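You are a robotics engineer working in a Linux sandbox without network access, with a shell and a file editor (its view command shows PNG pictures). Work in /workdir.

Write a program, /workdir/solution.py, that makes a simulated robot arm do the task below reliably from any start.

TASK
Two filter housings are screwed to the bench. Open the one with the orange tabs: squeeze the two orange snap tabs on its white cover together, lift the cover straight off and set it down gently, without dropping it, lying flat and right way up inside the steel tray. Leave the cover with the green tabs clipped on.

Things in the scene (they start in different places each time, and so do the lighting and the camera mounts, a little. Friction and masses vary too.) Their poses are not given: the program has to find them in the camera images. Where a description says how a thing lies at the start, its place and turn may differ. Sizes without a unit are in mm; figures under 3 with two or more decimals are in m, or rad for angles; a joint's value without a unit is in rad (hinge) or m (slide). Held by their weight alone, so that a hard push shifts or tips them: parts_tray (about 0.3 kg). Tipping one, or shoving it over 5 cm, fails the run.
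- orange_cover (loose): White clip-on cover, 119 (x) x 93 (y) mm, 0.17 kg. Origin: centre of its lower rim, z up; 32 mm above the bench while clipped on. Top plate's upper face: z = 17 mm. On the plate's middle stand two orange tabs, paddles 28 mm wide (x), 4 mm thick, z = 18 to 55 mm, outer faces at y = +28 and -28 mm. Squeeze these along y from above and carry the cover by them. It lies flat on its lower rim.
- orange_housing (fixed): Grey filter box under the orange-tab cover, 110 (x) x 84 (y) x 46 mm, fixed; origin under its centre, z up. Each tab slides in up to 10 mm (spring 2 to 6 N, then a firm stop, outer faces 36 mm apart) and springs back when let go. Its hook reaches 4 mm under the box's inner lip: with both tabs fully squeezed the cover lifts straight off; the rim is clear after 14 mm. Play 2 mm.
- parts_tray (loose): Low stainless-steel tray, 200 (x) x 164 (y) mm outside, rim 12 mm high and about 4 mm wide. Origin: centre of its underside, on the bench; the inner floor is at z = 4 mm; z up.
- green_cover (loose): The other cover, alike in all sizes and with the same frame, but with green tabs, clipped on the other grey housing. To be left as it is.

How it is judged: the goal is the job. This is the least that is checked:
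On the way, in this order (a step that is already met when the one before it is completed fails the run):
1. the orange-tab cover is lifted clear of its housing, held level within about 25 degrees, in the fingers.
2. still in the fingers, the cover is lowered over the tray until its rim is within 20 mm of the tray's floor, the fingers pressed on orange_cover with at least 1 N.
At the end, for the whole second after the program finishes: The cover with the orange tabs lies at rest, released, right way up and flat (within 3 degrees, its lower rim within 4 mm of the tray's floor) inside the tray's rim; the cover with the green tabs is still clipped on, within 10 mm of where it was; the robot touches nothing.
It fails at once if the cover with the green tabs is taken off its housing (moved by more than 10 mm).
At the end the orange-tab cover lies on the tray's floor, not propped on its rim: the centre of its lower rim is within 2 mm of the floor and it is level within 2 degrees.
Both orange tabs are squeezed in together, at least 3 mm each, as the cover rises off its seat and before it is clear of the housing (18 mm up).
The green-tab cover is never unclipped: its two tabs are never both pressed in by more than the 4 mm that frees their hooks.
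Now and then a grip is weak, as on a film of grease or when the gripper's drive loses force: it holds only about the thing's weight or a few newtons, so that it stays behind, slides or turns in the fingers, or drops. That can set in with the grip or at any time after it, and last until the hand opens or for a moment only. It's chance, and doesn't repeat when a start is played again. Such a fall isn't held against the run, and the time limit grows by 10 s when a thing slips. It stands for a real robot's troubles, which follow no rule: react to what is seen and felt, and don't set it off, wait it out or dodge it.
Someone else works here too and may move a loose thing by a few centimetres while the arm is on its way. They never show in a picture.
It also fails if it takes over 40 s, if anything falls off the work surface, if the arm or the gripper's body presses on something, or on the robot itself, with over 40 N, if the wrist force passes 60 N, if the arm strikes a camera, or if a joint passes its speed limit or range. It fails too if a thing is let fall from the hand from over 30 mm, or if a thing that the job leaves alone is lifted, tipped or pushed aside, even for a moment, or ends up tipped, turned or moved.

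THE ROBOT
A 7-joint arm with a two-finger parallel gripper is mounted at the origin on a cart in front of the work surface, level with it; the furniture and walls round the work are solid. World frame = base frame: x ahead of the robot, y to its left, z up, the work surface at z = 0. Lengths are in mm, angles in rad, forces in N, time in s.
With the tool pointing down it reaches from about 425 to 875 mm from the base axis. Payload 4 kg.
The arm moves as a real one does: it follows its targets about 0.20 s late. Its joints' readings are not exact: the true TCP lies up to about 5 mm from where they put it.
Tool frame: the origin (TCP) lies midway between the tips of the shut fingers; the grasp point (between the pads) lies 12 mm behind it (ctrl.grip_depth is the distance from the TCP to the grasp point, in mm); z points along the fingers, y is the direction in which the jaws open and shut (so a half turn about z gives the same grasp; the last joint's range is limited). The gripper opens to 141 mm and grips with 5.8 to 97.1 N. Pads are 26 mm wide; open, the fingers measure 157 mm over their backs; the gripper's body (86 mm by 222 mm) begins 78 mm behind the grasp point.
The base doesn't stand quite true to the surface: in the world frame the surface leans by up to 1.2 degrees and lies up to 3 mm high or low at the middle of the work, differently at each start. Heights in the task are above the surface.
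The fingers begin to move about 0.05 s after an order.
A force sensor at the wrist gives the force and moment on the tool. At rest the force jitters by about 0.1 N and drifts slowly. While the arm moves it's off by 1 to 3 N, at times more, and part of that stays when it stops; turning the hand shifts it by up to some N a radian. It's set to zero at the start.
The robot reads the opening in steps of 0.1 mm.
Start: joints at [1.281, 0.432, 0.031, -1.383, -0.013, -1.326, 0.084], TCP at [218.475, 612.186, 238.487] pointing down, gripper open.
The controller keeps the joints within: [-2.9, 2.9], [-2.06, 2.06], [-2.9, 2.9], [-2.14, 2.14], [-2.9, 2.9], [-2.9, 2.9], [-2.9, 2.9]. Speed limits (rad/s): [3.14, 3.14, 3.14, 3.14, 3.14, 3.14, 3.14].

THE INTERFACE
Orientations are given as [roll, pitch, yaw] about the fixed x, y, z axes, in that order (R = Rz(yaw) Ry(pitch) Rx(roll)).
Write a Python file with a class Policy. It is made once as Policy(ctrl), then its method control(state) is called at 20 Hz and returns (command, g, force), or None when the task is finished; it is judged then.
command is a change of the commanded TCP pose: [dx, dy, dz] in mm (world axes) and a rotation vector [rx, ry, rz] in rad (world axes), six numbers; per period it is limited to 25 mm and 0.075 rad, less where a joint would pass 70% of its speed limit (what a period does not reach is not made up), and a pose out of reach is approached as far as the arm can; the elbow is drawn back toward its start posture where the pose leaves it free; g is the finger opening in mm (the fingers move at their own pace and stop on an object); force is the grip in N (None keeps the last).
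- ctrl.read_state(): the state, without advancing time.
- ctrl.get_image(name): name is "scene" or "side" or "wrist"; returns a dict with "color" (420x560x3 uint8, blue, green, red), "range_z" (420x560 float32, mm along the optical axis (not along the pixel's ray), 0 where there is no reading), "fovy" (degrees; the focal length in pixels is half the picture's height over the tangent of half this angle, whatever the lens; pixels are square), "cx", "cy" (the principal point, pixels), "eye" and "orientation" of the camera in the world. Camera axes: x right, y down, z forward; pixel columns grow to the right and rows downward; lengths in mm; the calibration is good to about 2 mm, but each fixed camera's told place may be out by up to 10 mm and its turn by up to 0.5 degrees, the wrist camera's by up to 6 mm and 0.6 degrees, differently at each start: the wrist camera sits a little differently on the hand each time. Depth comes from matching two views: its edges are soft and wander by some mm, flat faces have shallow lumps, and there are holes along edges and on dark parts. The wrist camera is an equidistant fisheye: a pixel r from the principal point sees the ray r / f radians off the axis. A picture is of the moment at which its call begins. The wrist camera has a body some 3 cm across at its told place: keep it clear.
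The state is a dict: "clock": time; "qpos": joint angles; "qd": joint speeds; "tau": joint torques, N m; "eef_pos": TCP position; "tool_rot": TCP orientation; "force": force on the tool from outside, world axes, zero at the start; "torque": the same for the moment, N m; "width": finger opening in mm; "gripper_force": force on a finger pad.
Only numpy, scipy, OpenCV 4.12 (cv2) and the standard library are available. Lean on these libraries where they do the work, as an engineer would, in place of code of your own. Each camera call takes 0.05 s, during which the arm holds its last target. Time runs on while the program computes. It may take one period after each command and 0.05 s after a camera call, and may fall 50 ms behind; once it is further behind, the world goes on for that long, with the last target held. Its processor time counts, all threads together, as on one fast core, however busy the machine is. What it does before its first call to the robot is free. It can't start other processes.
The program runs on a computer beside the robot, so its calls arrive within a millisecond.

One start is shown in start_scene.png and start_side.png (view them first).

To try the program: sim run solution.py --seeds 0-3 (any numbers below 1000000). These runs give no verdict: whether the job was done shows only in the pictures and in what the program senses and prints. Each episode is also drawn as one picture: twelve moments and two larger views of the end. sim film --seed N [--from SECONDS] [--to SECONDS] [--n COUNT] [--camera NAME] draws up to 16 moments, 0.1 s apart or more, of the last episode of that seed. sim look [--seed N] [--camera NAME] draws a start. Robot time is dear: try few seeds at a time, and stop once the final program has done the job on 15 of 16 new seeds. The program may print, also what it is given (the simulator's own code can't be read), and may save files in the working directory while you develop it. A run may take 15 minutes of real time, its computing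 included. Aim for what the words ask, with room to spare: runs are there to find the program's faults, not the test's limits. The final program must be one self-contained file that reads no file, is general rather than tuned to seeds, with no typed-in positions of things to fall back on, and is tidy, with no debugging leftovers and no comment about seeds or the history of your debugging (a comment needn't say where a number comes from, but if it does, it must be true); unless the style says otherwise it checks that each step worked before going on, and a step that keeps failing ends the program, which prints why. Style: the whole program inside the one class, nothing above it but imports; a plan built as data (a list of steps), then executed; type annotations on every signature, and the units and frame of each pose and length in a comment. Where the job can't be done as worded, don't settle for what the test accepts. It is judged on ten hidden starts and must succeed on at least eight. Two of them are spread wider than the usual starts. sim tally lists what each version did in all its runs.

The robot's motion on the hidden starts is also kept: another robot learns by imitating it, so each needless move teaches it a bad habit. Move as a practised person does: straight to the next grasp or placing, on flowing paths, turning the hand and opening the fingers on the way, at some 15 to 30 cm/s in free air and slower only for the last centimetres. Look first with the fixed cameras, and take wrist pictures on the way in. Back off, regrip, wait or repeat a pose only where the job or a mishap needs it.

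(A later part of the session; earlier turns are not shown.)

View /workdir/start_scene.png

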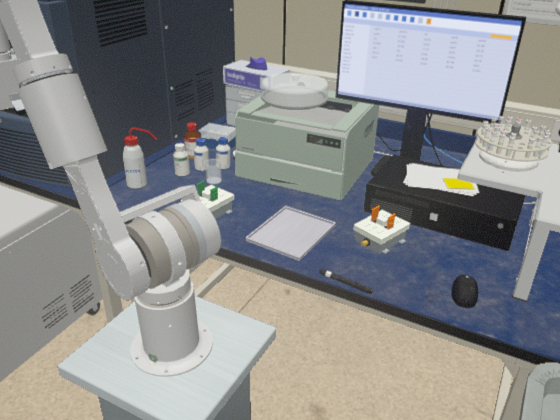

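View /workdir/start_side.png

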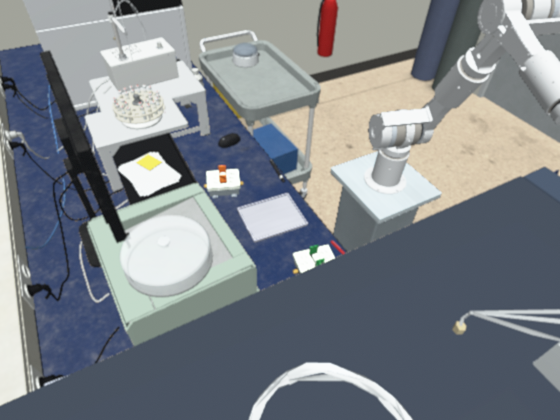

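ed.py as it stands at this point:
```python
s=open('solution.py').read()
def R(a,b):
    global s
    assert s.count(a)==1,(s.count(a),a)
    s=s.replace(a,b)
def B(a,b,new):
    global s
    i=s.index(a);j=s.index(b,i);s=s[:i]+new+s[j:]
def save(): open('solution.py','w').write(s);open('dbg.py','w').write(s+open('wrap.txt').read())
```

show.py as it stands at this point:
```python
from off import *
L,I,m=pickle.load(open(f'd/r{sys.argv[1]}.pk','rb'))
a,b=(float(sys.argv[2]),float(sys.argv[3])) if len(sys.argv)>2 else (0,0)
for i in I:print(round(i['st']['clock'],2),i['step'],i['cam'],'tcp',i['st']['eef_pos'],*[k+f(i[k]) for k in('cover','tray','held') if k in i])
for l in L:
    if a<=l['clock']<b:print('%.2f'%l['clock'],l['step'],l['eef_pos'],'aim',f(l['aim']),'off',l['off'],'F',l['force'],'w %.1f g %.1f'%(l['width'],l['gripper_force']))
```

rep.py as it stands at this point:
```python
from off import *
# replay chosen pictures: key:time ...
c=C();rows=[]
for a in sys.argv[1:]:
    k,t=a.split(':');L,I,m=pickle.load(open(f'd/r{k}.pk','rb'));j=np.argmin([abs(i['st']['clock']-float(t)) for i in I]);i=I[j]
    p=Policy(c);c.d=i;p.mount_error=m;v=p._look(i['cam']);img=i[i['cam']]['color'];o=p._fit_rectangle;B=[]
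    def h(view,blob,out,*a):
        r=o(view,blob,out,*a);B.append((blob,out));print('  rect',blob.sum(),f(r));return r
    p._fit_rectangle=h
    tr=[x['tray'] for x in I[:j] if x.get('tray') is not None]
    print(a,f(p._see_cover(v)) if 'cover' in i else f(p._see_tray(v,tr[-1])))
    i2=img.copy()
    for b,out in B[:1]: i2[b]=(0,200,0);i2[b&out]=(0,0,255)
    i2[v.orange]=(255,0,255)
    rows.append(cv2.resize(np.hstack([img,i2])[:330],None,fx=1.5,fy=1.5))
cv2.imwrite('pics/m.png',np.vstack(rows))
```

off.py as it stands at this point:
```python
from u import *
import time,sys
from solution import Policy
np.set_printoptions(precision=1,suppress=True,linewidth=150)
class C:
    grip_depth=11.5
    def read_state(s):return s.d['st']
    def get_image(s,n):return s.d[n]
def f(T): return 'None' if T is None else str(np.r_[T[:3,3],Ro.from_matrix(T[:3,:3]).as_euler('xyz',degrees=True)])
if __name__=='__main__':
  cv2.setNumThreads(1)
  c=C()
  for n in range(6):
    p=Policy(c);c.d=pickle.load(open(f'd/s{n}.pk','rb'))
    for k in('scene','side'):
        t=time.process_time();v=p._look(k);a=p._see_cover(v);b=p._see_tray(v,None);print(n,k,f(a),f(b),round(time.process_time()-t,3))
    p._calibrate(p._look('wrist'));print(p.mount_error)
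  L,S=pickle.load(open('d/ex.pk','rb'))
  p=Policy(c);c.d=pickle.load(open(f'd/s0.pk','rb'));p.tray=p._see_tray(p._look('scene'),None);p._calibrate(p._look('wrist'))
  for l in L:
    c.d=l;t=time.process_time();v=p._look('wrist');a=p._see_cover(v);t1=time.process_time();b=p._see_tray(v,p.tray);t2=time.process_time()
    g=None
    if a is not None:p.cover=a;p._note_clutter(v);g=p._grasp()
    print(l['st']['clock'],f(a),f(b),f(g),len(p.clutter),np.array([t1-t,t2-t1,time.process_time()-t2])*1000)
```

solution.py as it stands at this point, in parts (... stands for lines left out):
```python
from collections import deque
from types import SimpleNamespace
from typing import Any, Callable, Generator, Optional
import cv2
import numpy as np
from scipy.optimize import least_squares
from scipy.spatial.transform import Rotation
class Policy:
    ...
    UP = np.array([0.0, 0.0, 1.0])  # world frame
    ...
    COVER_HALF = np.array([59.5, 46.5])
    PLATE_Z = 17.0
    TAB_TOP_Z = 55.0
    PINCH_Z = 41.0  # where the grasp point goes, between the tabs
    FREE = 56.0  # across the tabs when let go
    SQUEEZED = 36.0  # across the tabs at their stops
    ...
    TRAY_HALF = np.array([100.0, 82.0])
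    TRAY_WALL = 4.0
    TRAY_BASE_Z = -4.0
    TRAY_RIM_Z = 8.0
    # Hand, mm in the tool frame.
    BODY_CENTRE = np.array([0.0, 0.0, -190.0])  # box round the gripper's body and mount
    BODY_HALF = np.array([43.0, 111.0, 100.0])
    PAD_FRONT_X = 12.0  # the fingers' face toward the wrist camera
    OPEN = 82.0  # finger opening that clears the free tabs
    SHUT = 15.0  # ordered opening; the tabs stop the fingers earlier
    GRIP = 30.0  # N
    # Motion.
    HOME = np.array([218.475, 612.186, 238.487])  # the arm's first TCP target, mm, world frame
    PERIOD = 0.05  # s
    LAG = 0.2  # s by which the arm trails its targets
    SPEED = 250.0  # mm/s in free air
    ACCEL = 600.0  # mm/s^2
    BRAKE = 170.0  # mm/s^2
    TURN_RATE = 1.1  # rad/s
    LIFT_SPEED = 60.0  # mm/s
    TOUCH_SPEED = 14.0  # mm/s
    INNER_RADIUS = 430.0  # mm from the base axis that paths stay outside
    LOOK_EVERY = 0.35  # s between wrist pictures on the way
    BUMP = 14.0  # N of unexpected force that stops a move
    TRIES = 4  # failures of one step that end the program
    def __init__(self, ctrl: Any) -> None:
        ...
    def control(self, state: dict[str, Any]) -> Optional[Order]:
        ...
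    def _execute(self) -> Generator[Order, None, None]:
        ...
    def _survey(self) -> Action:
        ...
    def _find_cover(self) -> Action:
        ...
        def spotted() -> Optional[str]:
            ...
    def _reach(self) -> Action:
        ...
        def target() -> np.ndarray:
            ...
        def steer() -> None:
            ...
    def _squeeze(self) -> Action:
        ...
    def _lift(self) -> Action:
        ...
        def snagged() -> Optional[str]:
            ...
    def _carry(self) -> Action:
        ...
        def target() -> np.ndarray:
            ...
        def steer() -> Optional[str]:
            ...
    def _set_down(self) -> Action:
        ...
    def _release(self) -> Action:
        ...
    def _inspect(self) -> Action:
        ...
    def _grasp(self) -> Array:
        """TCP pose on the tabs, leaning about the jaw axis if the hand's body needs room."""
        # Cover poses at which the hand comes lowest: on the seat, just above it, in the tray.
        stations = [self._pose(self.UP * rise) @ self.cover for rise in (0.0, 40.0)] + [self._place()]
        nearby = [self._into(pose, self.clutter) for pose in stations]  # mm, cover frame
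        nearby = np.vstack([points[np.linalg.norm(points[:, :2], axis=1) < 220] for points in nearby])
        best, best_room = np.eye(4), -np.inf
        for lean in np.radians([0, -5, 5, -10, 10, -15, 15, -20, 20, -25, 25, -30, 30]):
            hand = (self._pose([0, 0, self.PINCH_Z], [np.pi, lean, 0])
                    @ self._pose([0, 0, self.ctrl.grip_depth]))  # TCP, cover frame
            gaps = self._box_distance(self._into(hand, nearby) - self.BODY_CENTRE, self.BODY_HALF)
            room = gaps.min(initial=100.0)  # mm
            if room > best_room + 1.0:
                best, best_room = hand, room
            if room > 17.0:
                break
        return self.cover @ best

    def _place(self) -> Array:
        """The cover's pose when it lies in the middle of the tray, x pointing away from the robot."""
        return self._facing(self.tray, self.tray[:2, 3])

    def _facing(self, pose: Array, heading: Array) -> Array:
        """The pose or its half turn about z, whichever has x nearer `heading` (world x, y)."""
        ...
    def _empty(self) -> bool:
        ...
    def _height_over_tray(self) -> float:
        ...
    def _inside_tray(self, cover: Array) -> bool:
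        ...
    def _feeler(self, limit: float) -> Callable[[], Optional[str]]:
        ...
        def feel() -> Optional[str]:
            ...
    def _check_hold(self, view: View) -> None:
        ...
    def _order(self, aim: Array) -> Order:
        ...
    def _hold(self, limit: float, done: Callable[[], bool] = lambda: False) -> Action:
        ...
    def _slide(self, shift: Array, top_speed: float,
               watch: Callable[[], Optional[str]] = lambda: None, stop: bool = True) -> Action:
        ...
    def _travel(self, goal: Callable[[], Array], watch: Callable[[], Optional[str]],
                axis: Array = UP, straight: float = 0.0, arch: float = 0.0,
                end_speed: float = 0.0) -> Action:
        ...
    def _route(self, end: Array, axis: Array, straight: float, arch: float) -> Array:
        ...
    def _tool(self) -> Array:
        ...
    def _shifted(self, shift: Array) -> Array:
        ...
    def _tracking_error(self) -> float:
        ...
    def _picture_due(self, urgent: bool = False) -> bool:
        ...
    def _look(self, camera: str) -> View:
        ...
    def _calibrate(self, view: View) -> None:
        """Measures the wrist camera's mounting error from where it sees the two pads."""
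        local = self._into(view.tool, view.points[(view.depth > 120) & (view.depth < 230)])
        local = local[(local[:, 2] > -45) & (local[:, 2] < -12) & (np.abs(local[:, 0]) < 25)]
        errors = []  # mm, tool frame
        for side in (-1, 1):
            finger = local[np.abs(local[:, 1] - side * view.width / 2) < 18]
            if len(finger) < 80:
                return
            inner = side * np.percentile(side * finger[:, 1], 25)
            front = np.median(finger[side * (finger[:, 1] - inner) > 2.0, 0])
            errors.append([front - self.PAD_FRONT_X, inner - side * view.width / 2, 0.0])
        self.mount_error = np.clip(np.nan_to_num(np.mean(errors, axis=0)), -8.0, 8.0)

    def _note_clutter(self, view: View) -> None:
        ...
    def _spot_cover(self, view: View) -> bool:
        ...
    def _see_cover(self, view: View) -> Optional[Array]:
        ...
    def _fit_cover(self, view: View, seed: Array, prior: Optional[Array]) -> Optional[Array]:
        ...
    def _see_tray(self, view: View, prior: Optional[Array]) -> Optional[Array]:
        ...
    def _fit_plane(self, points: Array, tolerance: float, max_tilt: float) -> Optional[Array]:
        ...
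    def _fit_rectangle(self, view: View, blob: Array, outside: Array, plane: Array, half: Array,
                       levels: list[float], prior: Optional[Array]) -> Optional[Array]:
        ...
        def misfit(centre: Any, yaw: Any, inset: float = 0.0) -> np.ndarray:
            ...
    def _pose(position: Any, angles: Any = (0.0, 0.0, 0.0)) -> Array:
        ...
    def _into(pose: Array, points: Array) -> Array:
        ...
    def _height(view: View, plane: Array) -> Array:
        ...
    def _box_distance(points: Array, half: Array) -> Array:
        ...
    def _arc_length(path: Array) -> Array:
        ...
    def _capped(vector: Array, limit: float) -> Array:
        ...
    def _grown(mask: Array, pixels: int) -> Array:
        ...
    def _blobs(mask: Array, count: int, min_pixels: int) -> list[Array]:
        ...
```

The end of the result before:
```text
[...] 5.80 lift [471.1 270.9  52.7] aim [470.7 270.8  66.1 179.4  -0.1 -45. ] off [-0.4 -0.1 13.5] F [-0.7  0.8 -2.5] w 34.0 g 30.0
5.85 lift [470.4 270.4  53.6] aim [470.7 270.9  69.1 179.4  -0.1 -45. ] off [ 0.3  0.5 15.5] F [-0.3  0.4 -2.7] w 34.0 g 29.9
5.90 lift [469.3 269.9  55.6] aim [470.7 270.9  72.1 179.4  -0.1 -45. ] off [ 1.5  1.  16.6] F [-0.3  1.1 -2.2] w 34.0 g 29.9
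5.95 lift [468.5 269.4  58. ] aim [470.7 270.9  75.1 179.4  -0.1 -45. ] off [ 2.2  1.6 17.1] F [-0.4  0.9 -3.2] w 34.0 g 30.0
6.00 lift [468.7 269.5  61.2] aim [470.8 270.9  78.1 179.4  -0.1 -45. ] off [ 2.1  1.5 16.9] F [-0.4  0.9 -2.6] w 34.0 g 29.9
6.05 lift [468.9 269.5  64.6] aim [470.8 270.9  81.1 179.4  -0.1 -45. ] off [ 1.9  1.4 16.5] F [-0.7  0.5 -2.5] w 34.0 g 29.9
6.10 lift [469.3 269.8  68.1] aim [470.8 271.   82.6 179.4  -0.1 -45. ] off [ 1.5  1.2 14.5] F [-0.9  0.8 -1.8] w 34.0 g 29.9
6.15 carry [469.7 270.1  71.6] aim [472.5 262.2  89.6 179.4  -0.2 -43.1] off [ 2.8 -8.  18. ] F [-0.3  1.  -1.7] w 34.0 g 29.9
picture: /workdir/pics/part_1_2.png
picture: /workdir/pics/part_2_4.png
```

```bash
cd /workdir; python3 - <<'E'
from ed import *
R("GRIP = 30.0","GRIP = 20.0")
B("    def _check_hold","    # ----------------------------------------------------------------- motion",'''    def _check_hold(self, view: View) -> bool:
        """Whether the picture allows that the cover is still held; notes how it has shifted."""
        expected = view.tool @ self.held
        cover = self._fit_cover(view, (expected @ [0, 0, self.PLATE_Z, 1])[:3], expected)
        if cover is None:
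            return not self._loose()
        held = np.linalg.inv(view.tool) @ cover
        x, y, z, _ = held @ [0, 0, self.TAB_TOP_Z, 1]  # between the tabs' tops, mm, tool frame
        if abs(x) > 28 or abs(y) > 8 or z > 0 or abs(held[1, 1]) < np.cos(0.25):
            return False
        change = np.linalg.inv(self.held) @ held  # cover frame
        turn = Rotation.from_matrix(change[:3, :3]).magnitude()
        if np.linalg.norm(change[:3, 3]) > 3.0 or turn > 0.06:
            self.held = held
        return True

''')
R('''    def _height_over_tray''','''    def _loose(self) -> bool:
        """Whether the tabs' springs have pushed the fingers apart."""
        return self.state["width"] > self.SQUEEZED + 4

    def _height_over_tray''')
R('''            if self.state["width"] > self.SQUEEZED + 8:
''','''            if self._loose():
''')
B("        slip = 0.0","    def _carry",'''        slip = 0.0  # mm that the cover has sunk in the fingers
        if problem is None:
            before = self.held
            if not self._check_hold(self._look("wrist")):
                return "the cover stayed behind"
            slip = self.held[2, 3] - before[2, 3]
            if slip < 7.0:
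                return None
            problem = f"the cover slid {slip:.0f} mm in the fingers"
        if not self._empty():
            # Put it back before the fingers open.
            back = seat + axis * slip - self.aim[:3, 3]  # mm, world frame
            yield from self._slide(back, 0.7 * self.LIFT_SPEED, self._feeler(4.0))
        return problem

''')
B("        def steer() -> Optional[str]:\n            nonlocal goal\n            if self._empty()","    def _set_down",'''        def steer() -> Optional[str]:
            nonlocal goal
            if self._empty():
                return dropped
            if not self._loose():
                self.cover = self._tool() @ self.held
            if self._picture_due(self._loose()):
                view = self._look("wrist")
                if not self._check_hold(view):
                    return dropped
                self._spot_tray(view)
                if np.linalg.norm(goal[:3, 3] - self.aim[:3, 3]) > 5.0:
                    goal = target()
            return None

        distance = np.linalg.norm((goal[:3, 3] - self.aim[:3, 3])[:2])  # mm
        problem = yield from self._travel(
            lambda: goal, steer, straight=14.0, arch=min(55.0, 10.0 + 0.3 * distance),
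            end_speed=self.TOUCH_SPEED)
        if problem == dropped:
            # Come down no further: the cover may have landed under the fingers.
            yield self._order(self._shifted(self.UP * np.clip(self.state["eef_pos"][2] - self.aim[2, 3], 0, 24)))
        elif problem:
            if self._height_over_tray() < 12.0 and self._inside_tray(self.cover):
                return None  # it met the floor a little early
            # Blocked: put it down here, so that the fingers can open.
            yield from self._slide(-self.UP * 80.0, 1.5 * self.TOUCH_SPEED, self._feeler(4.0))
        return problem

''')
R('''        goal = target()

        def steer() -> Optional[str]:
            nonlocal goal
            if self._empty()''','''        goal = target()
        dropped = "the cover dropped"

        def steer() -> Optional[str]:
            nonlocal goal
            if self._empty()''')
R('''                    self.tray = self._see_tray(view, None)
''','''                    self._spot_tray(view)
''')
R('''        cover, tray = self._see_cover(view), self._see_tray(view, self.tray)
        if cover is None:
            return "the cover is not in sight"
        if tray is not None:
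            self.tray = tray
''','''        self._spot_tray(view)
        cover = self._see_cover(view)
        if cover is None:
            return "the cover is not in sight"
''')
R('''    def _see_cover(self''','''    def _spot_tray(self, view: View) -> None:
        """Takes the tray's pose from the picture, if it shows there."""
        tray = self._see_tray(view, self.tray)
        if tray is not None:
            self.tray = tray

    def _see_cover(self''')
save()
E
mk(){ (cat dbg.py; echo "STEP='$2';DELAY=$3"; cat fault.txt) > $1; }
mk fa.py carry 0.1; mk fb.py carry 0.2; mk fc.py carry 0.8
sim run fa.py --seeds 3-3 | cut -c1-700; sim run fb.py --seeds 15-15| cut -c1-700; sim run fc.py --seeds 12-12| cut -c1-700
```

```text
seed 3: ran (14.1 s, 0.05 s of it while the program computed)
  peaks (forces smoothed over 0.04 s; joint_speed as a share of its limit): {'wrist_N': 6.77, 'joint_speed': 0.59}; upsets: ['parts_tray was moved 25 mm at 2.1 s']
  printed:
    6.7 s, carry: the cover dropped
    Done: the orange-tab cover lies in the tray.
    log 60415 mount [0.5, 1.0, 0.0] [(0.0, 'survey'), (0.1, 'find cover'), (0.1, 'reach'), (5.1, 'squeeze'), (5.55, 'lift'), (6.15, 'carry'), (6.65, 'find cover'), (7.0, 'reach'), (8.3, 'squeeze'), (8.75, 'lift'), (9.35, 'carry'), (11.2, 'set down'), (11.7, 'release'), (12.7, 'inspect')]
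seed 3 drawn, picture: /workdir/pics/film_22_3.png
1 run
seed 15: ran (11.02 s, 0.07 s of it while the program computed)
  peaks (forces smoothed over 0.04 s; joint_speed as a share of its limit): {'wrist_N': 7.87, 'joint_speed': 0.45}
  printed:
    4.8 s, carry: the cover dropped
    7.0 s, find cover: no upright orange-tab cover is in sight
    7.8 s, find cover: no upright orange-tab cover is in sight
    8.8 s, find cover: no upright orange-tab cover is in sight
    9.7 s, find cover: no upright orange-tab cover is in sight
    Stopped: 'find cover' failed 4 times.
    log 61700 mount [0.9, -4.5, 0.0] [(0.0, 'survey'), (0.15, 'find cover'), (0.85, 'reach'), (3.2, 'squeeze'), (3.65, 'lift'), (4.25, 'carry'), (4.85, 'find cover'), (6.95, 'find cover'), (7.85, 'find cover'), (8.75, 'find cover')]
seed 15 drawn, picture: /workdir/pics/film_23_15.png
1 run
seed 12: ran (14.0 s)
  peaks (forces smoothed over 0.04 s; joint_speed as a share of its limit): {'wrist_N': 9.85, 'joint_speed': 0.18}
  printed:
    7.1 s, carry: the cover dropped
    Done: the orange-tab cover lies in the tray.
    log 58930 mount [2.2, 0.5, 0.0] [(0.0, 'survey'), (0.1, 'find cover'), (0.1, 'reach'), (4.85, 'squeeze'), (5.3, 'lift'), (5.9, 'carry'), (7.1, 'find cover'), (7.45, 'reach'), (8.7, 'squeeze'), (9.15, 'lift'), (9.75, 'carry'), (11.2, 'set down'), (11.65, 'release'), (12.65, 'inspect')]
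seed 12 drawn, picture: /workdir/pics/film_24_12.png
1 run
```

View /workdir/pics/film_23_15.png

```bash
cd /workdir; python3 show.py 60415 | tail -n +10| cut -c1-170; python3 show.py 61700 | tail -n +10| cut -c1-170;  python3 rep.py 61700:5.2 61700:6.8 60415:6.95
```

View /workdir/pics/m.png

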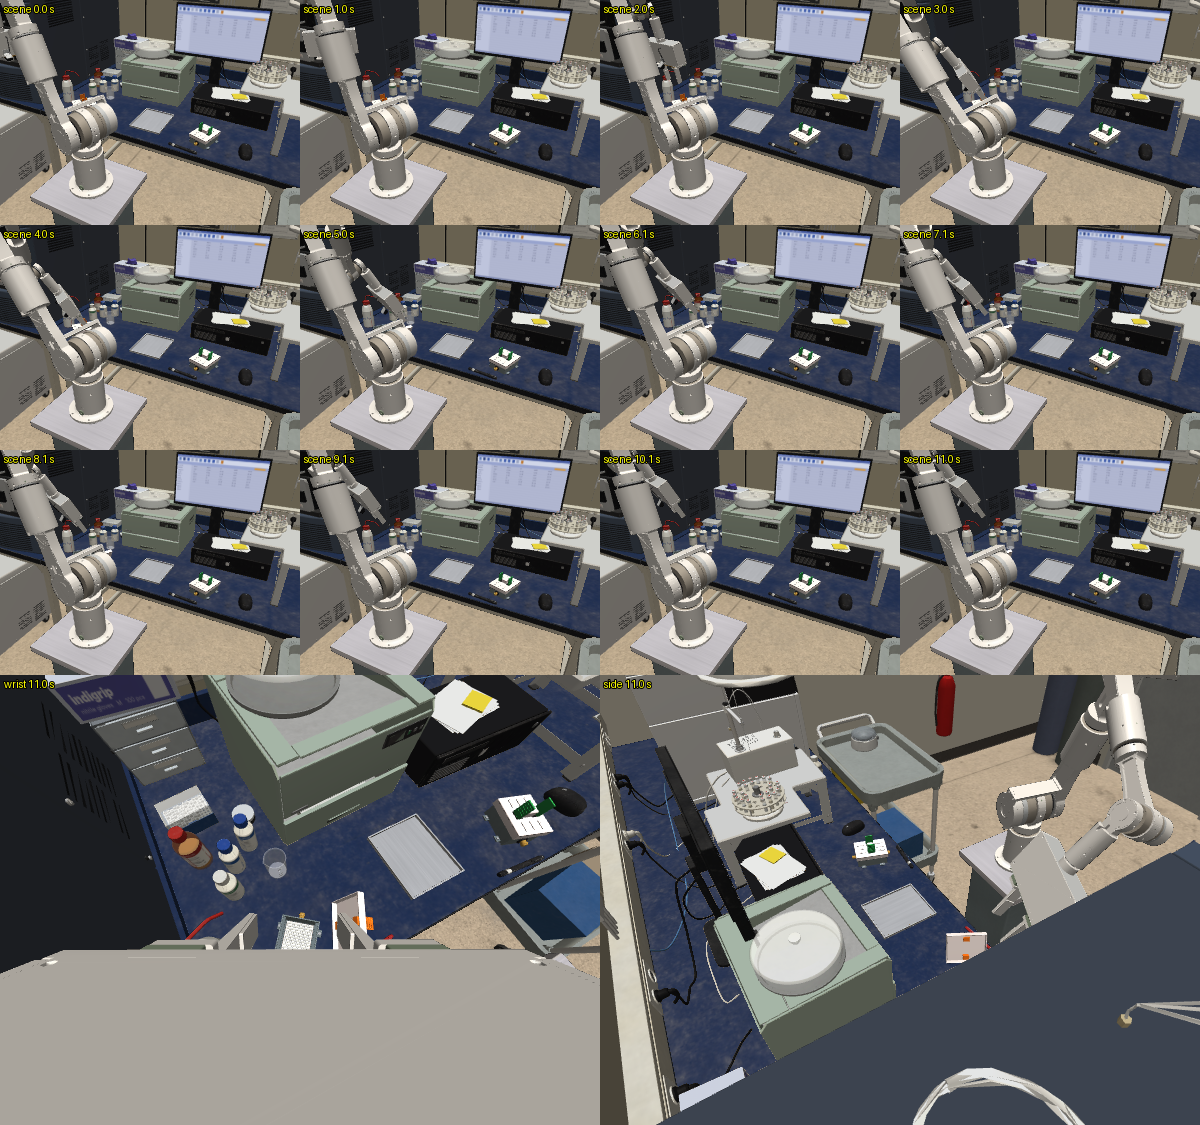

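```text
6.1 lift wrist tcp [ 475.5 -274.    76.9] held[   0.6   -0.2   28.1 -179.8    0.3   -0.1]
6.35 carry wrist tcp [ 474.9 -272.4   92.1] tray[438.3  70.9   4.1   0.7  -0.8   3.9] held[   0.6    0.1   27.7 -180.     0.3   -0.1]
6.55 carry wrist tcp [ 475.9 -238.6  100.1] held[ -2.4   9.   57.7 160.6 -11.6   0.8]
6.95 find cover wrist tcp [ 471.2 -191.8  102.1] cover[ 470.5 -194.1   20.6  -29.9   -0.7    4.2]
7.3 reach wrist tcp [ 467.7 -185.5   96.9] cover[ 470.3 -193.5   20.2  -29.8   -0.7    4.1]
7.65 reach wrist tcp [ 469.7 -165.3   83.1] cover[ 469.7 -192.7   19.1  -29.9   -0.4    4.1]
9.3 lift wrist tcp [ 466.7 -169.9   62.4] held[  1.5   1.2  31.8 178.5   0.5  -0.1]
9.65 carry wrist tcp [ 463.6 -144.5   81. ] tray[440.   66.1   2.    0.7  -0.6   3.9] held[  1.8   1.2  31.9 178.4   0.7   0. ]
10.0 carry wrist tcp [454.5 -69.9  90.6] tray[439.1  65.6   1.9   0.7  -0.6   3.8] held[  1.9   1.1  31.8 178.3   0.6  -0.1]
10.35 carry wrist tcp [445.5   2.3  87.1] tray[439.5  65.6   1.7   0.7  -0.7   3.7] held[  1.7   1.1  31.8 178.3   0.7  -0.1]
10.7 carry wrist tcp [442.   50.3  75.7] tray[439.9  65.3   1.4   0.7  -0.7   3.8] held[  1.7   1.3  31.7 178.4   0.5  -0.3]
11.05 carry wrist tcp [438.8  63.   49.7] tray[440.1  64.9   1.4   0.7  -0.7   4. ] held[  1.5   1.4  31.9 178.3   0.7  -0.3]
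12.7 inspect wrist tcp [438.   63.2  93.6] cover[439.5  63.2   1.6   0.5  -0.7   4.2] tray[440.4  65.2   1.3   0.7  -0.7   3.9]
2.55 reach wrist tcp [443.4 377.8 117.7] cover[442.  379.6  34.6   0.7   1.  -37.8]
4.2 lift wrist tcp [446.2 372.7  84.5] held[-20.6  -0.2  24.  179.7 -30.2   0.7]
4.55 carry wrist tcp [449.3 358.  102.6] tray[511.2  -7.5  -2.7   1.2   0.5   1.3] held[-20.4  -0.3  23.6 179.6 -30.5   0.8]
4.75 carry wrist tcp [459.4 318.7 107.1] held[ -43.4   -9.    48.4 -154.2  -45.9   -2.6]
5.15 find cover wrist tcp [469.1 270.4 107.9] coverNone
6.8 find cover wrist tcp [442.3 367.7 148.1] coverNone
6.85 find cover scene tcp [441.9 368.9 147.8] coverNone
6.9 find cover side tcp [441.5 369.7 147.6] coverNone
6.95 find cover wrist tcp [441.3 370.2 147.4] coverNone
7.7 find cover wrist tcp [442.  370.6 183.7] coverNone
7.75 find cover scene tcp [441.9 370.6 184.9] coverNone
7.8 find cover side tcp [441.9 370.6 185.8] coverNone
7.85 find cover wrist tcp [441.9 370.5 186.4] coverNone
8.6 find cover wrist tcp [442.  370.7 223.9] coverNone
8.65 find cover scene tcp [442.  370.6 225. ] coverNone
8.7 find cover side tcp [442.  370.6 225.9] coverNone
8.75 find cover wrist tcp [441.9 370.5 226.5] coverNone
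9.5 find cover wrist tcp [442.  370.6 263.9] coverNone
9.55 find cover scene tcp [442.  370.6 265.1] coverNone
9.6 find cover side tcp [442.  370.6 265.9] coverNone
61700:5.2 None
  rect 1554 None
  rect 2129 None
61700:6.8 None
  rect 9814 [ 469.7 -185.7   35.3  -29.7   -0.7    4.2]
60415:6.95 [ 470.5 -194.1   20.6  -29.7   -0.7    4.2]
```

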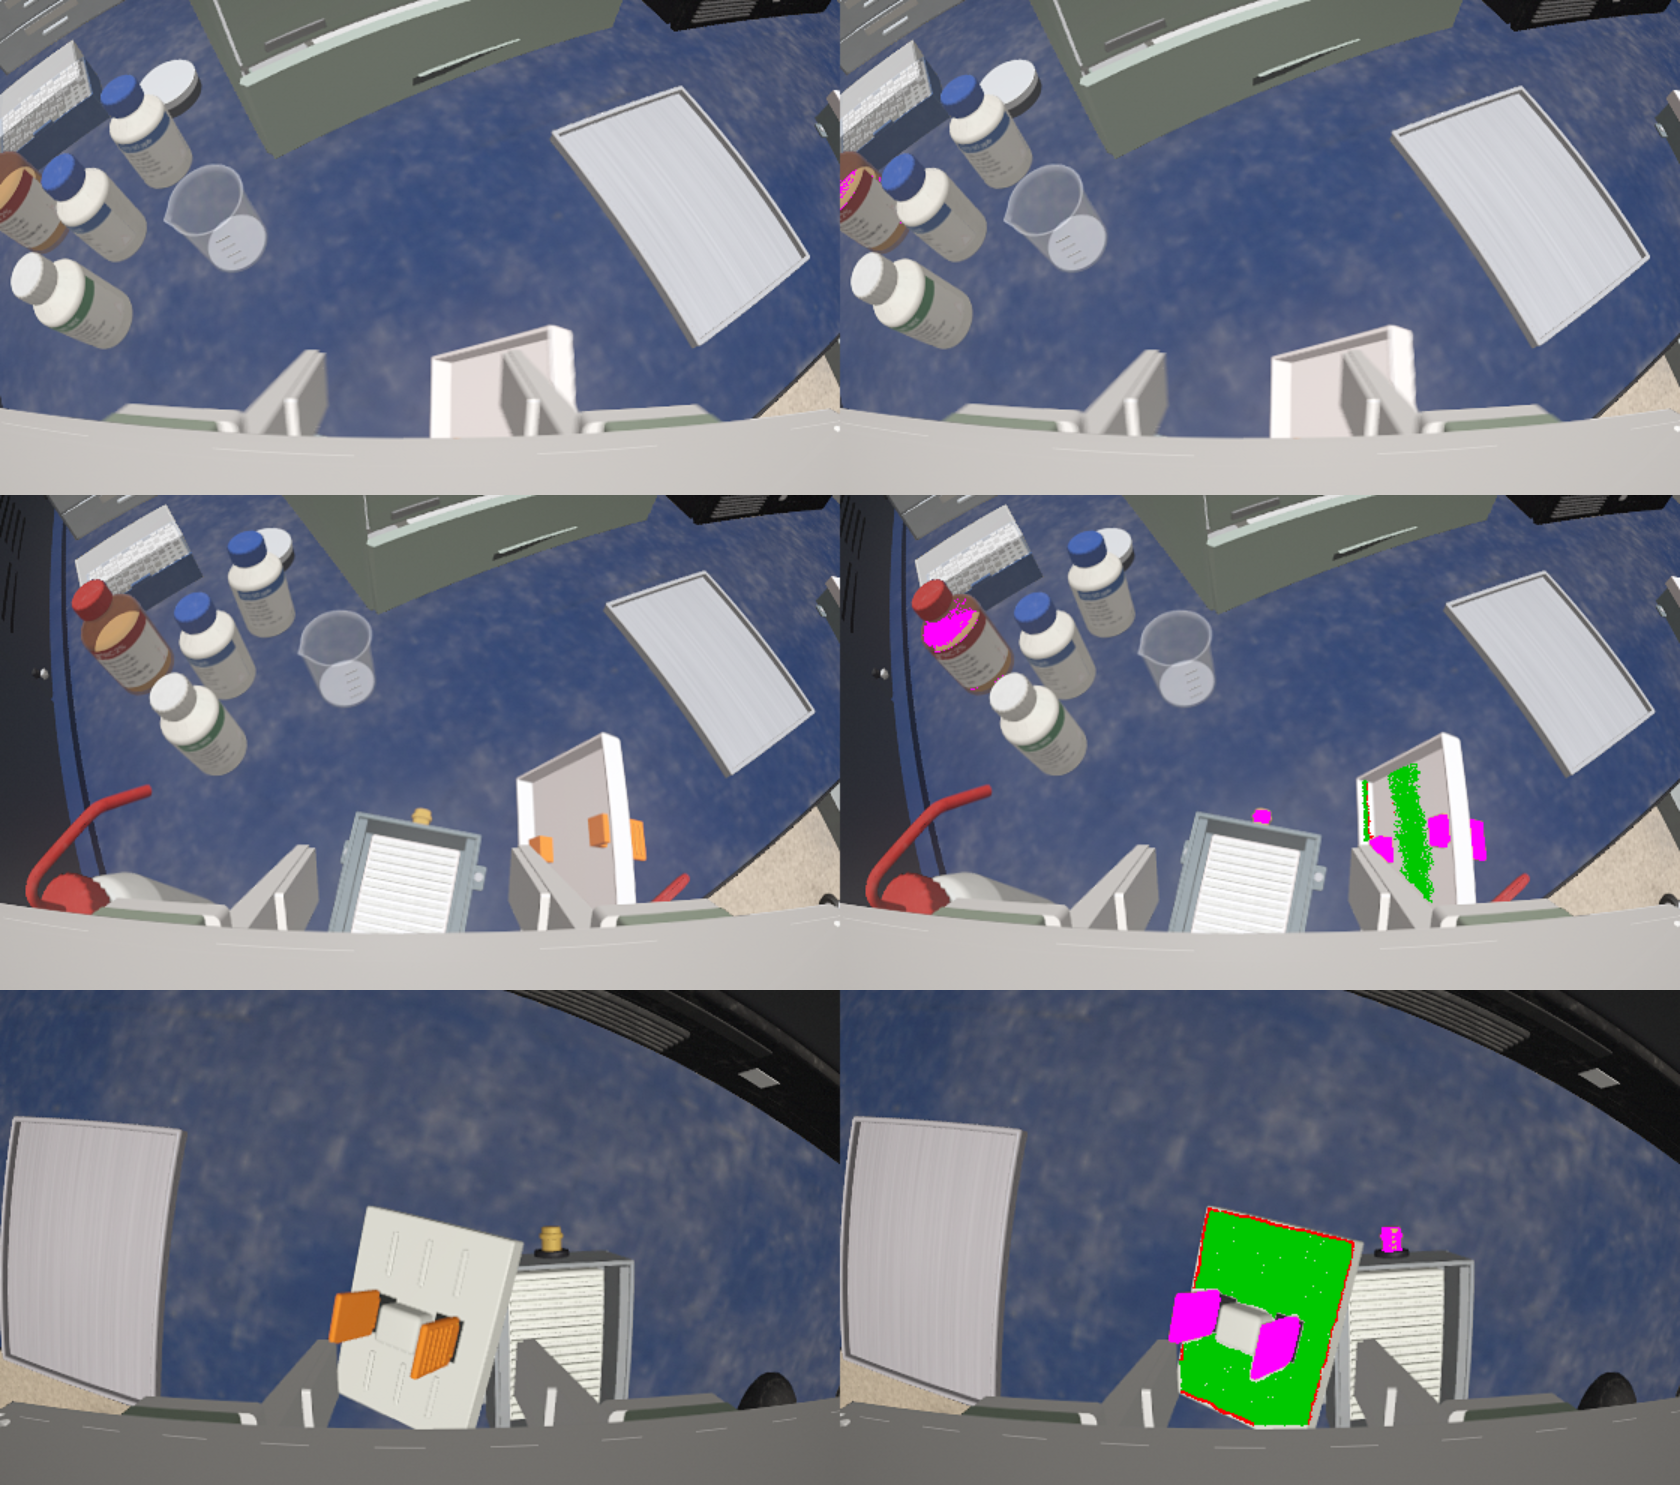

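```bash
cd /workdir; python3 - <<'E'
from ed import *
B("        best, best_room = np.eye(4)","    def _place",'''
        def hand(lean: float) -> np.ndarray:
            """TCP pose in the cover's frame."""
            return (self._pose([0, 0, self.PINCH_Z], [np.pi, lean, 0])
                    @ self._pose([0, 0, self.ctrl.grip_depth]))

        def merit(lean: float) -> float:
            """Room (mm) round the body, as far as it is needed, less a price for leaning."""
            gaps = self._box_distance(self._into(hand(lean), nearby) - self.BODY_CENTRE, self.BODY_HALF)
            return gaps.min(initial=self.ROOM) - 20.0 * abs(lean)

        leans = [0.0] if merit(0.0) >= self.ROOM else np.radians(np.arange(-30, 31, 5))
        return self.cover @ hand(max(leans, key=merit))

''')
R("    PAD_FRONT_X","    ROOM = 16.0  # wanted between that box and the clutter\n    PAD_FRONT_X")
save()
E
cat > g.py <<'E'
from off import *
import glob
c=C()
for k in('61700','59392','59708','57447'):
    L,I,m=pickle.load(open(f'd/r{k}.pk','rb'));p=Policy(c);p.mount_error=m;p.tray=I[0]['tray'];o=[]
    for i in I:
        if i['step']=='lift':break
        if i['cam']=='wrist':
            c.d=i;t=time.process_time();p._spot_cover(p._look('wrist'))
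            if p.cover is not None:o.append((round(Ro.from_matrix(p._grasp()[:3,:3]).as_euler('xyz',degrees=True)[1]),round((time.process_time()-t)*1e3)))
    print(k,o)
E
OMP_NUM_THREADS=1 python3 g.py; awk 'length>110' solution.py; sed -n 1,420p solution.py
```

```text
61700 [(1, 66), (1, 40), (1, 39), (1, 37), (1, 50), (1, 44)]
59392 [(1, 34), (-9, 35), (-9, 36), (-9, 38), (-9, 40), (-9, 40), (-9, 40), (-9, 40), (-9, 36)]
59708 [(2, 28), (1, 29), (1, 24), (1, 27), (1, 28), (1, 28)]
57447 [(1, 25), (1, 25), (1, 24), (1, 28), (1, 35), (1, 41)]
            yield self._order(self._shifted(self.UP * np.clip(self.state["eef_pos"][2] - self.aim[2, 3], 0, 24)))
            aim[:3, :3] = Rotation.from_rotvec(self._capped(turn * share, 0.074)).as_matrix() @ self.aim[:3, :3]
        best = np.minimum(np.abs(misfit(centres[:, None, None], yaws[:, None, None])), 12).sum(axis=1).argmin()
from collections import deque
from types import SimpleNamespace
from typing import Any, Callable, Generator, Optional

import cv2
import numpy as np
from scipy.optimize import least_squares
from scipy.spatial.transform import Rotation


class Policy:
    """Unclips the orange-tab cover and lays it in the steel tray.

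    Units: mm, rad, s, N. A pose is a 4x4 matrix (translation in mm), in the
    world frame unless its comment names another. The cover's frame has its
    origin at the centre of its lower rim; the tray's frame here has its origin
    at the centre of its inner floor. Both have x along the long side and z up.
    """

    Array = np.ndarray
    View = SimpleNamespace  # one picture with its 3-D points, see _look
    Order = tuple[np.ndarray, float, float]  # TCP change, opening (mm), grip (N)
    Action = Generator[Order, None, Optional[str]]  # returns None, or what went wrong

    UP = np.array([0.0, 0.0, 1.0])  # world frame

    # Cover, mm in the cover's frame.
    COVER_HALF = np.array([59.5, 46.5])
    PLATE_Z = 17.0
    TAB_TOP_Z = 55.0
    PINCH_Z = 41.0  # where the grasp point goes, between the tabs
    FREE = 56.0  # across the tabs when let go
    SQUEEZED = 36.0  # across the tabs at their stops
    # Tray, mm in the tray's frame.
    TRAY_HALF = np.array([100.0, 82.0])
    TRAY_WALL = 4.0
    TRAY_BASE_Z = -4.0
    TRAY_RIM_Z = 8.0
    # Hand, mm in the tool frame.
    BODY_CENTRE = np.array([0.0, 0.0, -190.0])  # box round the gripper's body and mount
    BODY_HALF = np.array([43.0, 111.0, 100.0])
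    ROOM = 16.0  # wanted between that box and the clutter
    PAD_FRONT_X = 12.0  # the fingers' face toward the wrist camera
    OPEN = 82.0  # finger opening that clears the free tabs
    SHUT = 15.0  # ordered opening; the tabs stop the fingers earlier
    GRIP = 20.0  # N
    # Motion.
    HOME = np.array([218.475, 612.186, 238.487])  # the arm's first TCP target, mm, world frame
    PERIOD = 0.05  # s
    LAG = 0.2  # s by which the arm trails its targets
    SPEED = 250.0  # mm/s in free air
    ACCEL = 600.0  # mm/s^2
    BRAKE = 170.0  # mm/s^2
    TURN_RATE = 1.1  # rad/s
    LIFT_SPEED = 60.0  # mm/s
    TOUCH_SPEED = 14.0  # mm/s
    INNER_RADIUS = 430.0  # mm from the base axis that paths stay outside
    LOOK_EVERY = 0.35  # s between wrist pictures on the way
    BUMP = 14.0  # N of unexpected force that stops a move
    TRIES = 4  # failures of one step that end the program

    def __init__(self, ctrl: Any) -> None:
        self.ctrl = ctrl
        # Each step: its name, its action, and the step to go on with if it fails.
        self.plan: list[tuple[str, Callable[[], Policy.Action], str]] = [
            ("survey", self._survey, "survey"),
            ("find cover", self._find_cover, "find cover"),
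            ("reach", self._reach, "find cover"),
            ("squeeze", self._squeeze, "find cover"),
            ("lift", self._lift, "find cover"),
            ("carry", self._carry, "find cover"),
            ("set down", self._set_down, "find cover"),
            ("release", self._release, "release"),
            ("inspect", self._inspect, "find cover"),
        ]
        self.program = self._execute()
        self.rng = np.random.default_rng(0)
        self.rays: dict[str, np.ndarray] = {}  # per camera: pixel rays, camera frame, z = 1
        self.state: dict[str, Any] = {}

        self.cover: Optional[np.ndarray] = None  # pose
        self.cover_exact = False  # whether that pose comes from the wrist camera
        self.tray: Optional[np.ndarray] = None  # pose
        self.held = np.eye(4)  # the gripped cover's pose in the tool frame
        self.clutter = np.empty((0, 3))  # tall things seen from the wrist, mm, world frame
        self.mount_error = np.zeros(3)  # wrist camera's told minus true place, mm, tool frame
        self.looked_at = -np.inf  # s, time of the last wrist picture
        self.parked = True

        self.aim = np.eye(4)  # TCP pose being asked for
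        self.velocity = np.zeros(3)  # of the aim, mm/s, world frame
        self.ordered_at = 0.0  # s, time of the last command
        self.opening = self.OPEN  # mm
        self.rest_force = np.zeros(3)  # wrist force before the fingers shut, N, world frame

    def control(self, state: dict[str, Any]) -> Optional[Order]:
        self.state = state
        return next(self.program, None)

    def _execute(self) -> Generator[Order, None, None]:
        """Runs the plan, going back where a step fails."""
        self.aim = self._tool()
        if np.linalg.norm(self.aim[:3, 3] - self.HOME) < 12.0:
            self.aim[:3, 3] = self.HOME  # commands add to the target, not to the reading
        names = [name for name, _, _ in self.plan]
        failures = dict.fromkeys(names, 0)
        index = 0
        while index < len(self.plan):
            name, action, fallback = self.plan[index]
            problem = yield from action()
            if problem is None:
                index += 1
                continue
            failures[name] += 1
            print(f"{self.state['clock']:.1f} s, {name}: {problem}")
            if failures[name] >= self.TRIES:
                print(f"Stopped: '{name}' failed {self.TRIES} times.")
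                return
            index = names.index(fallback)
        print("Done: the orange-tab cover lies in the tray.")

    # ------------------------------------------------------------------ steps

    def _survey(self) -> Action:
        """Finds the tray, and the cover if it is in sight, from the fixed cameras."""
        for camera in ("scene", "side"):
            if self.tray is None or self.cover is None:
                view = self._look(camera)
                if self.tray is None:
                    self._spot_tray(view)
                if self.cover is None:
                    self._spot_cover(view)
        if self.tray is None:
            yield from self._hold(0.2)
            return "the tray is not in sight"
        self._calibrate(self._look("wrist"))
        return None

    def _find_cover(self) -> Action:
        """Makes sure that the cover's place is known and the open fingers can get to it."""
        def spotted() -> Optional[str]:
            return "spotted" if self._picture_due() and self._spot_cover(self._look("wrist")) else None

        if self.cover is None:
            # Hidden from the fixed cameras: swing halfway round to the tray, looking from the wrist.
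            here, tray = self.aim[:2, 3], self.tray[:2, 3]  # mm, world frame
            radius = (np.linalg.norm(here) + np.linalg.norm(tray)) / 2
            x, y = (here + tray) * radius / np.linalg.norm(here + tray)
            lookout = self._pose([x, y, self.aim[2, 3]], [np.pi, 0, np.arctan2(tray[1], tray[0])])
            if (yield from self._travel(lambda: lookout, spotted)) == "spotted":
                return None
        elif self.parked:
            return None
        else:
            # After a mishap: open and look, and go straight back in if nothing is in the way.
            self.opening = self.OPEN
            yield from self._hold(1.0, lambda: self.state["width"] > self.OPEN - 10)
            if self._spot_cover(self._look("wrist")):
                tip = self._into(self.cover, self.aim[:3, 3])  # mm, cover frame
                square = abs(self.aim[:3, 1] @ self.cover[:3, 1]) > np.cos(0.1)
                if tip[2] > self.TAB_TOP_Z + 10 or (square and abs(tip[0]) < 12 and abs(tip[1]) < 7):
                    return None
            # Otherwise look down from above the place where the cover was last known to be.
            yield from self._slide(self.UP * 30.0, 2 * self.LIFT_SPEED, stop=False)
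            lookout = self.aim.copy()
            lookout[:3, 3] = *self.cover[:2, 3], max(self.aim[2, 3] + 10.0, self.tray[2, 3] + 140.0)
            yield from self._travel(lambda: lookout, lambda: None)
        if any(self._spot_cover(self._look(camera)) for camera in ("wrist", "scene", "side")):
            return None
        return "no upright orange-tab cover is in sight"

    def _reach(self) -> Action:
        """Brings the open fingers down astride the tabs, steering by the wrist camera."""
        def target() -> np.ndarray:
            # Until the wrist camera has seen the cover, stay above the tabs.
            return self._pose(self.UP * (0.0 if self.cover_exact else 55.0)) @ self._grasp()

        goal = target()

        def steer() -> None:
            nonlocal goal
            distance = np.linalg.norm(goal[:3, 3] - self.aim[:3, 3])  # mm
            if 12 < distance < 450 and self._picture_due(not self.cover_exact and distance < 100):
                self._spot_cover(self._look("wrist"))
                goal = target()

        axis = self.cover[:3, 2]  # world frame
        straight = float(np.clip((self.aim[:3, 3] - goal[:3, 3]) @ axis, 0.0, 32.0))  # mm
        problem = yield from self._travel(lambda: goal, steer, axis, straight, arch=95.0)
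        if problem:
            return problem
        if not self.cover_exact:
            return "the wrist camera has not seen the cover"
        yield from self._hold(0.8, lambda: self._tracking_error() < 4.0)
        return None if self._tracking_error() < 8.0 else "the hand did not get to the tabs"

    def _squeeze(self) -> Action:
        """Presses both tabs to their stops, giving way sideways so that they share the load."""
        self.rest_force = self.state["force"]
        jaw_axis = self.aim[:3, 1]  # world frame
        self.opening = self.SHUT
        deadline = self.state["clock"] + 1.5
        while self.state["clock"] < deadline:
            side_force = (self.state["force"] - self.rest_force) @ jaw_axis
            excess = side_force - np.clip(side_force, -2.0, 2.0)
            yield self._order(self._shifted(jaw_axis * np.clip(0.05 * excess, -0.5, 0.5)))
            if self._empty():
                return "the fingers missed the tabs"
            firm = self.state["gripper_force"] > self.GRIP / 2
            if firm and self.state["width"] < self.SQUEEZED + 1.5 and abs(side_force) < 6.0:
                self.held = np.linalg.inv(self._tool()) @ self.cover
                self.held[1, 3] = 0.0  # the jaws centre the tabs
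                return None
        return f"the tabs did not go in (opening {self.state['width']:.1f} mm)"

    def _lift(self) -> Action:
        """Draws the cover straight up and checks that it came along."""
        seat = self.aim[:3, 3].copy()  # TCP, mm, world frame

        def snagged() -> Optional[str]:
            load = self.state["force"] - self.rest_force
            if -load[2] > self.BUMP or np.linalg.norm(load) > 2.5 * self.BUMP:
                return "the cover is caught"
            if self._loose():
                return "the tabs sprang back"
            return "the cover stayed behind" if self._empty() else None

        axis = self.cover[:3, 2]
        problem = yield from self._slide(axis * 30.0, self.LIFT_SPEED, snagged, stop=False)
        slip = 0.0  # mm that the cover has sunk in the fingers
        if problem is None:
            before = self.held
            if not self._check_hold(self._look("wrist")):
                return "the cover stayed behind"
            slip = self.held[2, 3] - before[2, 3]
            if slip < 7.0:
                return None
            problem = f"the cover slid {slip:.0f} mm in the fingers"
        if not self._empty():
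            # Put it back before the fingers open.
            back = seat + axis * slip - self.aim[:3, 3]  # mm, world frame
            yield from self._slide(back, 0.7 * self.LIFT_SPEED, self._feeler(4.0))
        return problem

    def _carry(self) -> Action:
        """Takes the cover to just above the tray's floor, watching both of them."""
        def target() -> np.ndarray:
            return self._place() @ self._pose([0, 0, 3.0]) @ np.linalg.inv(self.held)

        goal = target()
        dropped = "the cover dropped"

        def steer() -> Optional[str]:
            nonlocal goal
            if self._empty():
                return dropped
            if not self._loose():
                self.cover = self._tool() @ self.held
            if self._picture_due(self._loose()):
                view = self._look("wrist")
                if not self._check_hold(view):
                    return dropped
                self._spot_tray(view)
                if np.linalg.norm(goal[:3, 3] - self.aim[:3, 3]) > 5.0:
                    goal = target()
            return None

        distance = np.linalg.norm((goal[:3, 3] - self.aim[:3, 3])[:2])  # mm
        problem = yield from self._travel(
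            lambda: goal, steer, straight=14.0, arch=min(55.0, 10.0 + 0.3 * distance),
            end_speed=self.TOUCH_SPEED)
        if problem == dropped:
            # Come down no further: the cover may have landed under the fingers.
            yield self._order(self._shifted(self.UP * np.clip(self.state["eef_pos"][2] - self.aim[2, 3], 0, 24)))
        elif problem:
            if self._height_over_tray() < 12.0 and self._inside_tray(self.cover):
                return None  # it met the floor a little early
            # Blocked: put it down here, so that the fingers can open.
            yield from self._slide(-self.UP * 80.0, 1.5 * self.TOUCH_SPEED, self._feeler(4.0))
        return problem

    def _set_down(self) -> Action:
        """Lowers the cover until the tray is felt to bear it."""
        felt = yield from self._slide(-self.UP * 25.0, self.TOUCH_SPEED, self._feeler(3.0))
        if felt:
            # Take back the travel that the arm has not made yet.
            yield self._order(self._shifted(self.UP * self.TOUCH_SPEED * self.LAG))
        if self._empty():
            return "the cover dropped"
        if not felt or self._height_over_tray() > 15.0:
            return "the tray's floor was not felt where it should be"
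        return None

    def _release(self) -> Action:
        """Opens the fingers and withdraws them upward."""
        self.opening = self.OPEN
        yield from self._hold(1.0, lambda: self.state["width"] > self.FREE)
        if self.state["width"] <= self.FREE:
            return "the fingers did not open"
        yield from self._slide(self.UP * 70.0, 160.0)
        return None

    def _inspect(self) -> Action:
        """Checks that the cover lies level inside the tray's rim."""
        view = self._look("wrist")
        self._spot_tray(view)
        cover = self._see_cover(view)
        if cover is None:
            return "the cover is not in sight"
        if not self._inside_tray(cover) or cover[:3, 2] @ self.tray[:3, 2] < np.cos(0.05):
            return "the cover does not lie flat inside the rim"
        yield from self._hold(0.5, lambda: self._tracking_error() < 10.0)
        return None

    # --------------------------------------------------------------- grasping

    def _grasp(self) -> Array:
        """TCP pose on the tabs, leaning about the jaw axis if the hand's body needs room."""
        # Cover poses at which the hand comes lowest: on the seat, just above it, in the tray.
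        stations = [self._pose(self.UP * rise) @ self.cover for rise in (0.0, 40.0)] + [self._place()]
        nearby = [self._into(pose, self.clutter) for pose in stations]  # mm, cover frame
        nearby = np.vstack([points[np.linalg.norm(points[:, :2], axis=1) < 220] for points in nearby])

        def hand(lean: float) -> np.ndarray:
            """TCP pose in the cover's frame."""
            return (self._pose([0, 0, self.PINCH_Z], [np.pi, lean, 0])
                    @ self._pose([0, 0, self.ctrl.grip_depth]))

        def merit(lean: float) -> float:
            """Room (mm) round the body, as far as it is needed, less a price for leaning."""
            gaps = self._box_distance(self._into(hand(lean), nearby) - self.BODY_CENTRE, self.BODY_HALF)
            return gaps.min(initial=self.ROOM) - 20.0 * abs(lean)

        leans = [0.0] if merit(0.0) >= self.ROOM else np.radians(np.arange(-30, 31, 5))
        return self.cover @ hand(max(leans, key=merit))

    def _place(self) -> Array:
        """The cover's pose when it lies in the middle of the tray, x pointing away from the robot."""
        return self._facing(self.tray, self.tray[:2, 3])

    def _facing(self, pose: Array, heading: Array) -> Array:
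        """The pose or its half turn about z, whichever has x nearer `heading` (world x, y)."""
        return pose if pose[:2, 0] @ heading >= 0 else pose @ self._pose([0, 0, 0], [0, 0, np.pi])

    def _empty(self) -> bool:
        return self.state["width"] < self.SQUEEZED - 7

    def _loose(self) -> bool:
        """Whether the tabs' springs have pushed the fingers apart."""
        return self.state["width"] > self.SQUEEZED + 4

    def _height_over_tray(self) -> float:
        """Height (mm) of the gripped cover's rim in the tray's frame."""
        return float(self._into(self.tray, (self._tool() @ self.held)[:3, 3])[2])

    def _inside_tray(self, cover: Array) -> bool:
        """Whether a cover at this pose is within the tray's rim, seen from above."""
        local = np.linalg.inv(self.tray) @ cover  # tray frame
        extent = np.abs(local[:2, 3]) + np.abs(local[:2, :2]) @ self.COVER_HALF  # mm
        return bool(np.all(extent < self.TRAY_HALF - self.TRAY_WALL))

    def _feeler(self, limit: float) -> Callable[[], Optional[str]]:
        """A watcher for an upward force that jumps by `limit` N, or stands at twice that."""
        recent: deque[float] = deque(maxlen=8)

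        def feel() -> Optional[str]:
            recent.append(self.state["force"][2] - self.rest_force[2])
            borne = recent[-1] - np.median(recent) > limit or recent[-1] > 2 * limit
            return "touched" if borne else None

        return feel

    def _check_hold(self, view: View) -> bool:
        """Whether the picture allows that the cover is still held; notes how it has shifted."""
        expected = view.tool @ self.held
        cover = self._fit_cover(view, (expected @ [0, 0, self.PLATE_Z, 1])[:3], expected)
        if cover is None:
            return not self._loose()
        held = np.linalg.inv(view.tool) @ cover
        x, y, z, _ = held @ [0, 0, self.TAB_TOP_Z, 1]  # between the tabs' tops, mm, tool frame
        if abs(x) > 28 or abs(y) > 8 or z > 0 or abs(held[1, 1]) < np.cos(0.25):
            return False
        change = np.linalg.inv(self.held) @ held  # cover frame
        turn = Rotation.from_matrix(change[:3, :3]).magnitude()
        if np.linalg.norm(change[:3, 3]) > 3.0 or turn > 0.06:
            self.held = held
        return True

    # ----------------------------------------------------------------- motion

    def _order(self, aim: Array) -> Order:
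        """The command that moves the aim to a new pose."""
        move = aim[:3, 3] - self.aim[:3, 3]
        turn = Rotation.from_matrix(aim[:3, :3] @ self.aim[:3, :3].T).as_rotvec()
        self.aim, self.ordered_at = aim, self.state["clock"]
        return np.concatenate([move, turn]), self.opening, self.GRIP

    def _hold(self, limit: float, done: Callable[[], bool] = lambda: False) -> Action:
        """Keeps the aim until `done`, for at most `limit` s."""
        self.velocity = np.zeros(3)
        deadline = self.state["clock"] + limit - 1e-6
        while self.state["clock"] < deadline and not done():
            yield self._order(self.aim)
        return None

    def _slide(self, shift: Array, top_speed: float,
               watch: Callable[[], Optional[str]] = lambda: None, stop: bool = True) -> Action:
        """Moves straight by `shift` (mm, world frame), or until `watch` reports something."""
        left = float(np.linalg.norm(shift))
        direction = shift / max(left, 1e-9)
        speed = max(0.0, self.velocity @ direction)
        report = None
        while left > 1e-6 and not (report := watch()):
            speed = min(top_speed, speed + self.ACCEL * self.PERIOD)
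            if stop:
                speed = min(speed, np.sqrt(self.ACCEL * left))
            step = min(left, speed * self.PERIOD)
            left -= step
            self.velocity = direction * speed
            yield self._order(self._shifted(direction * step))
```

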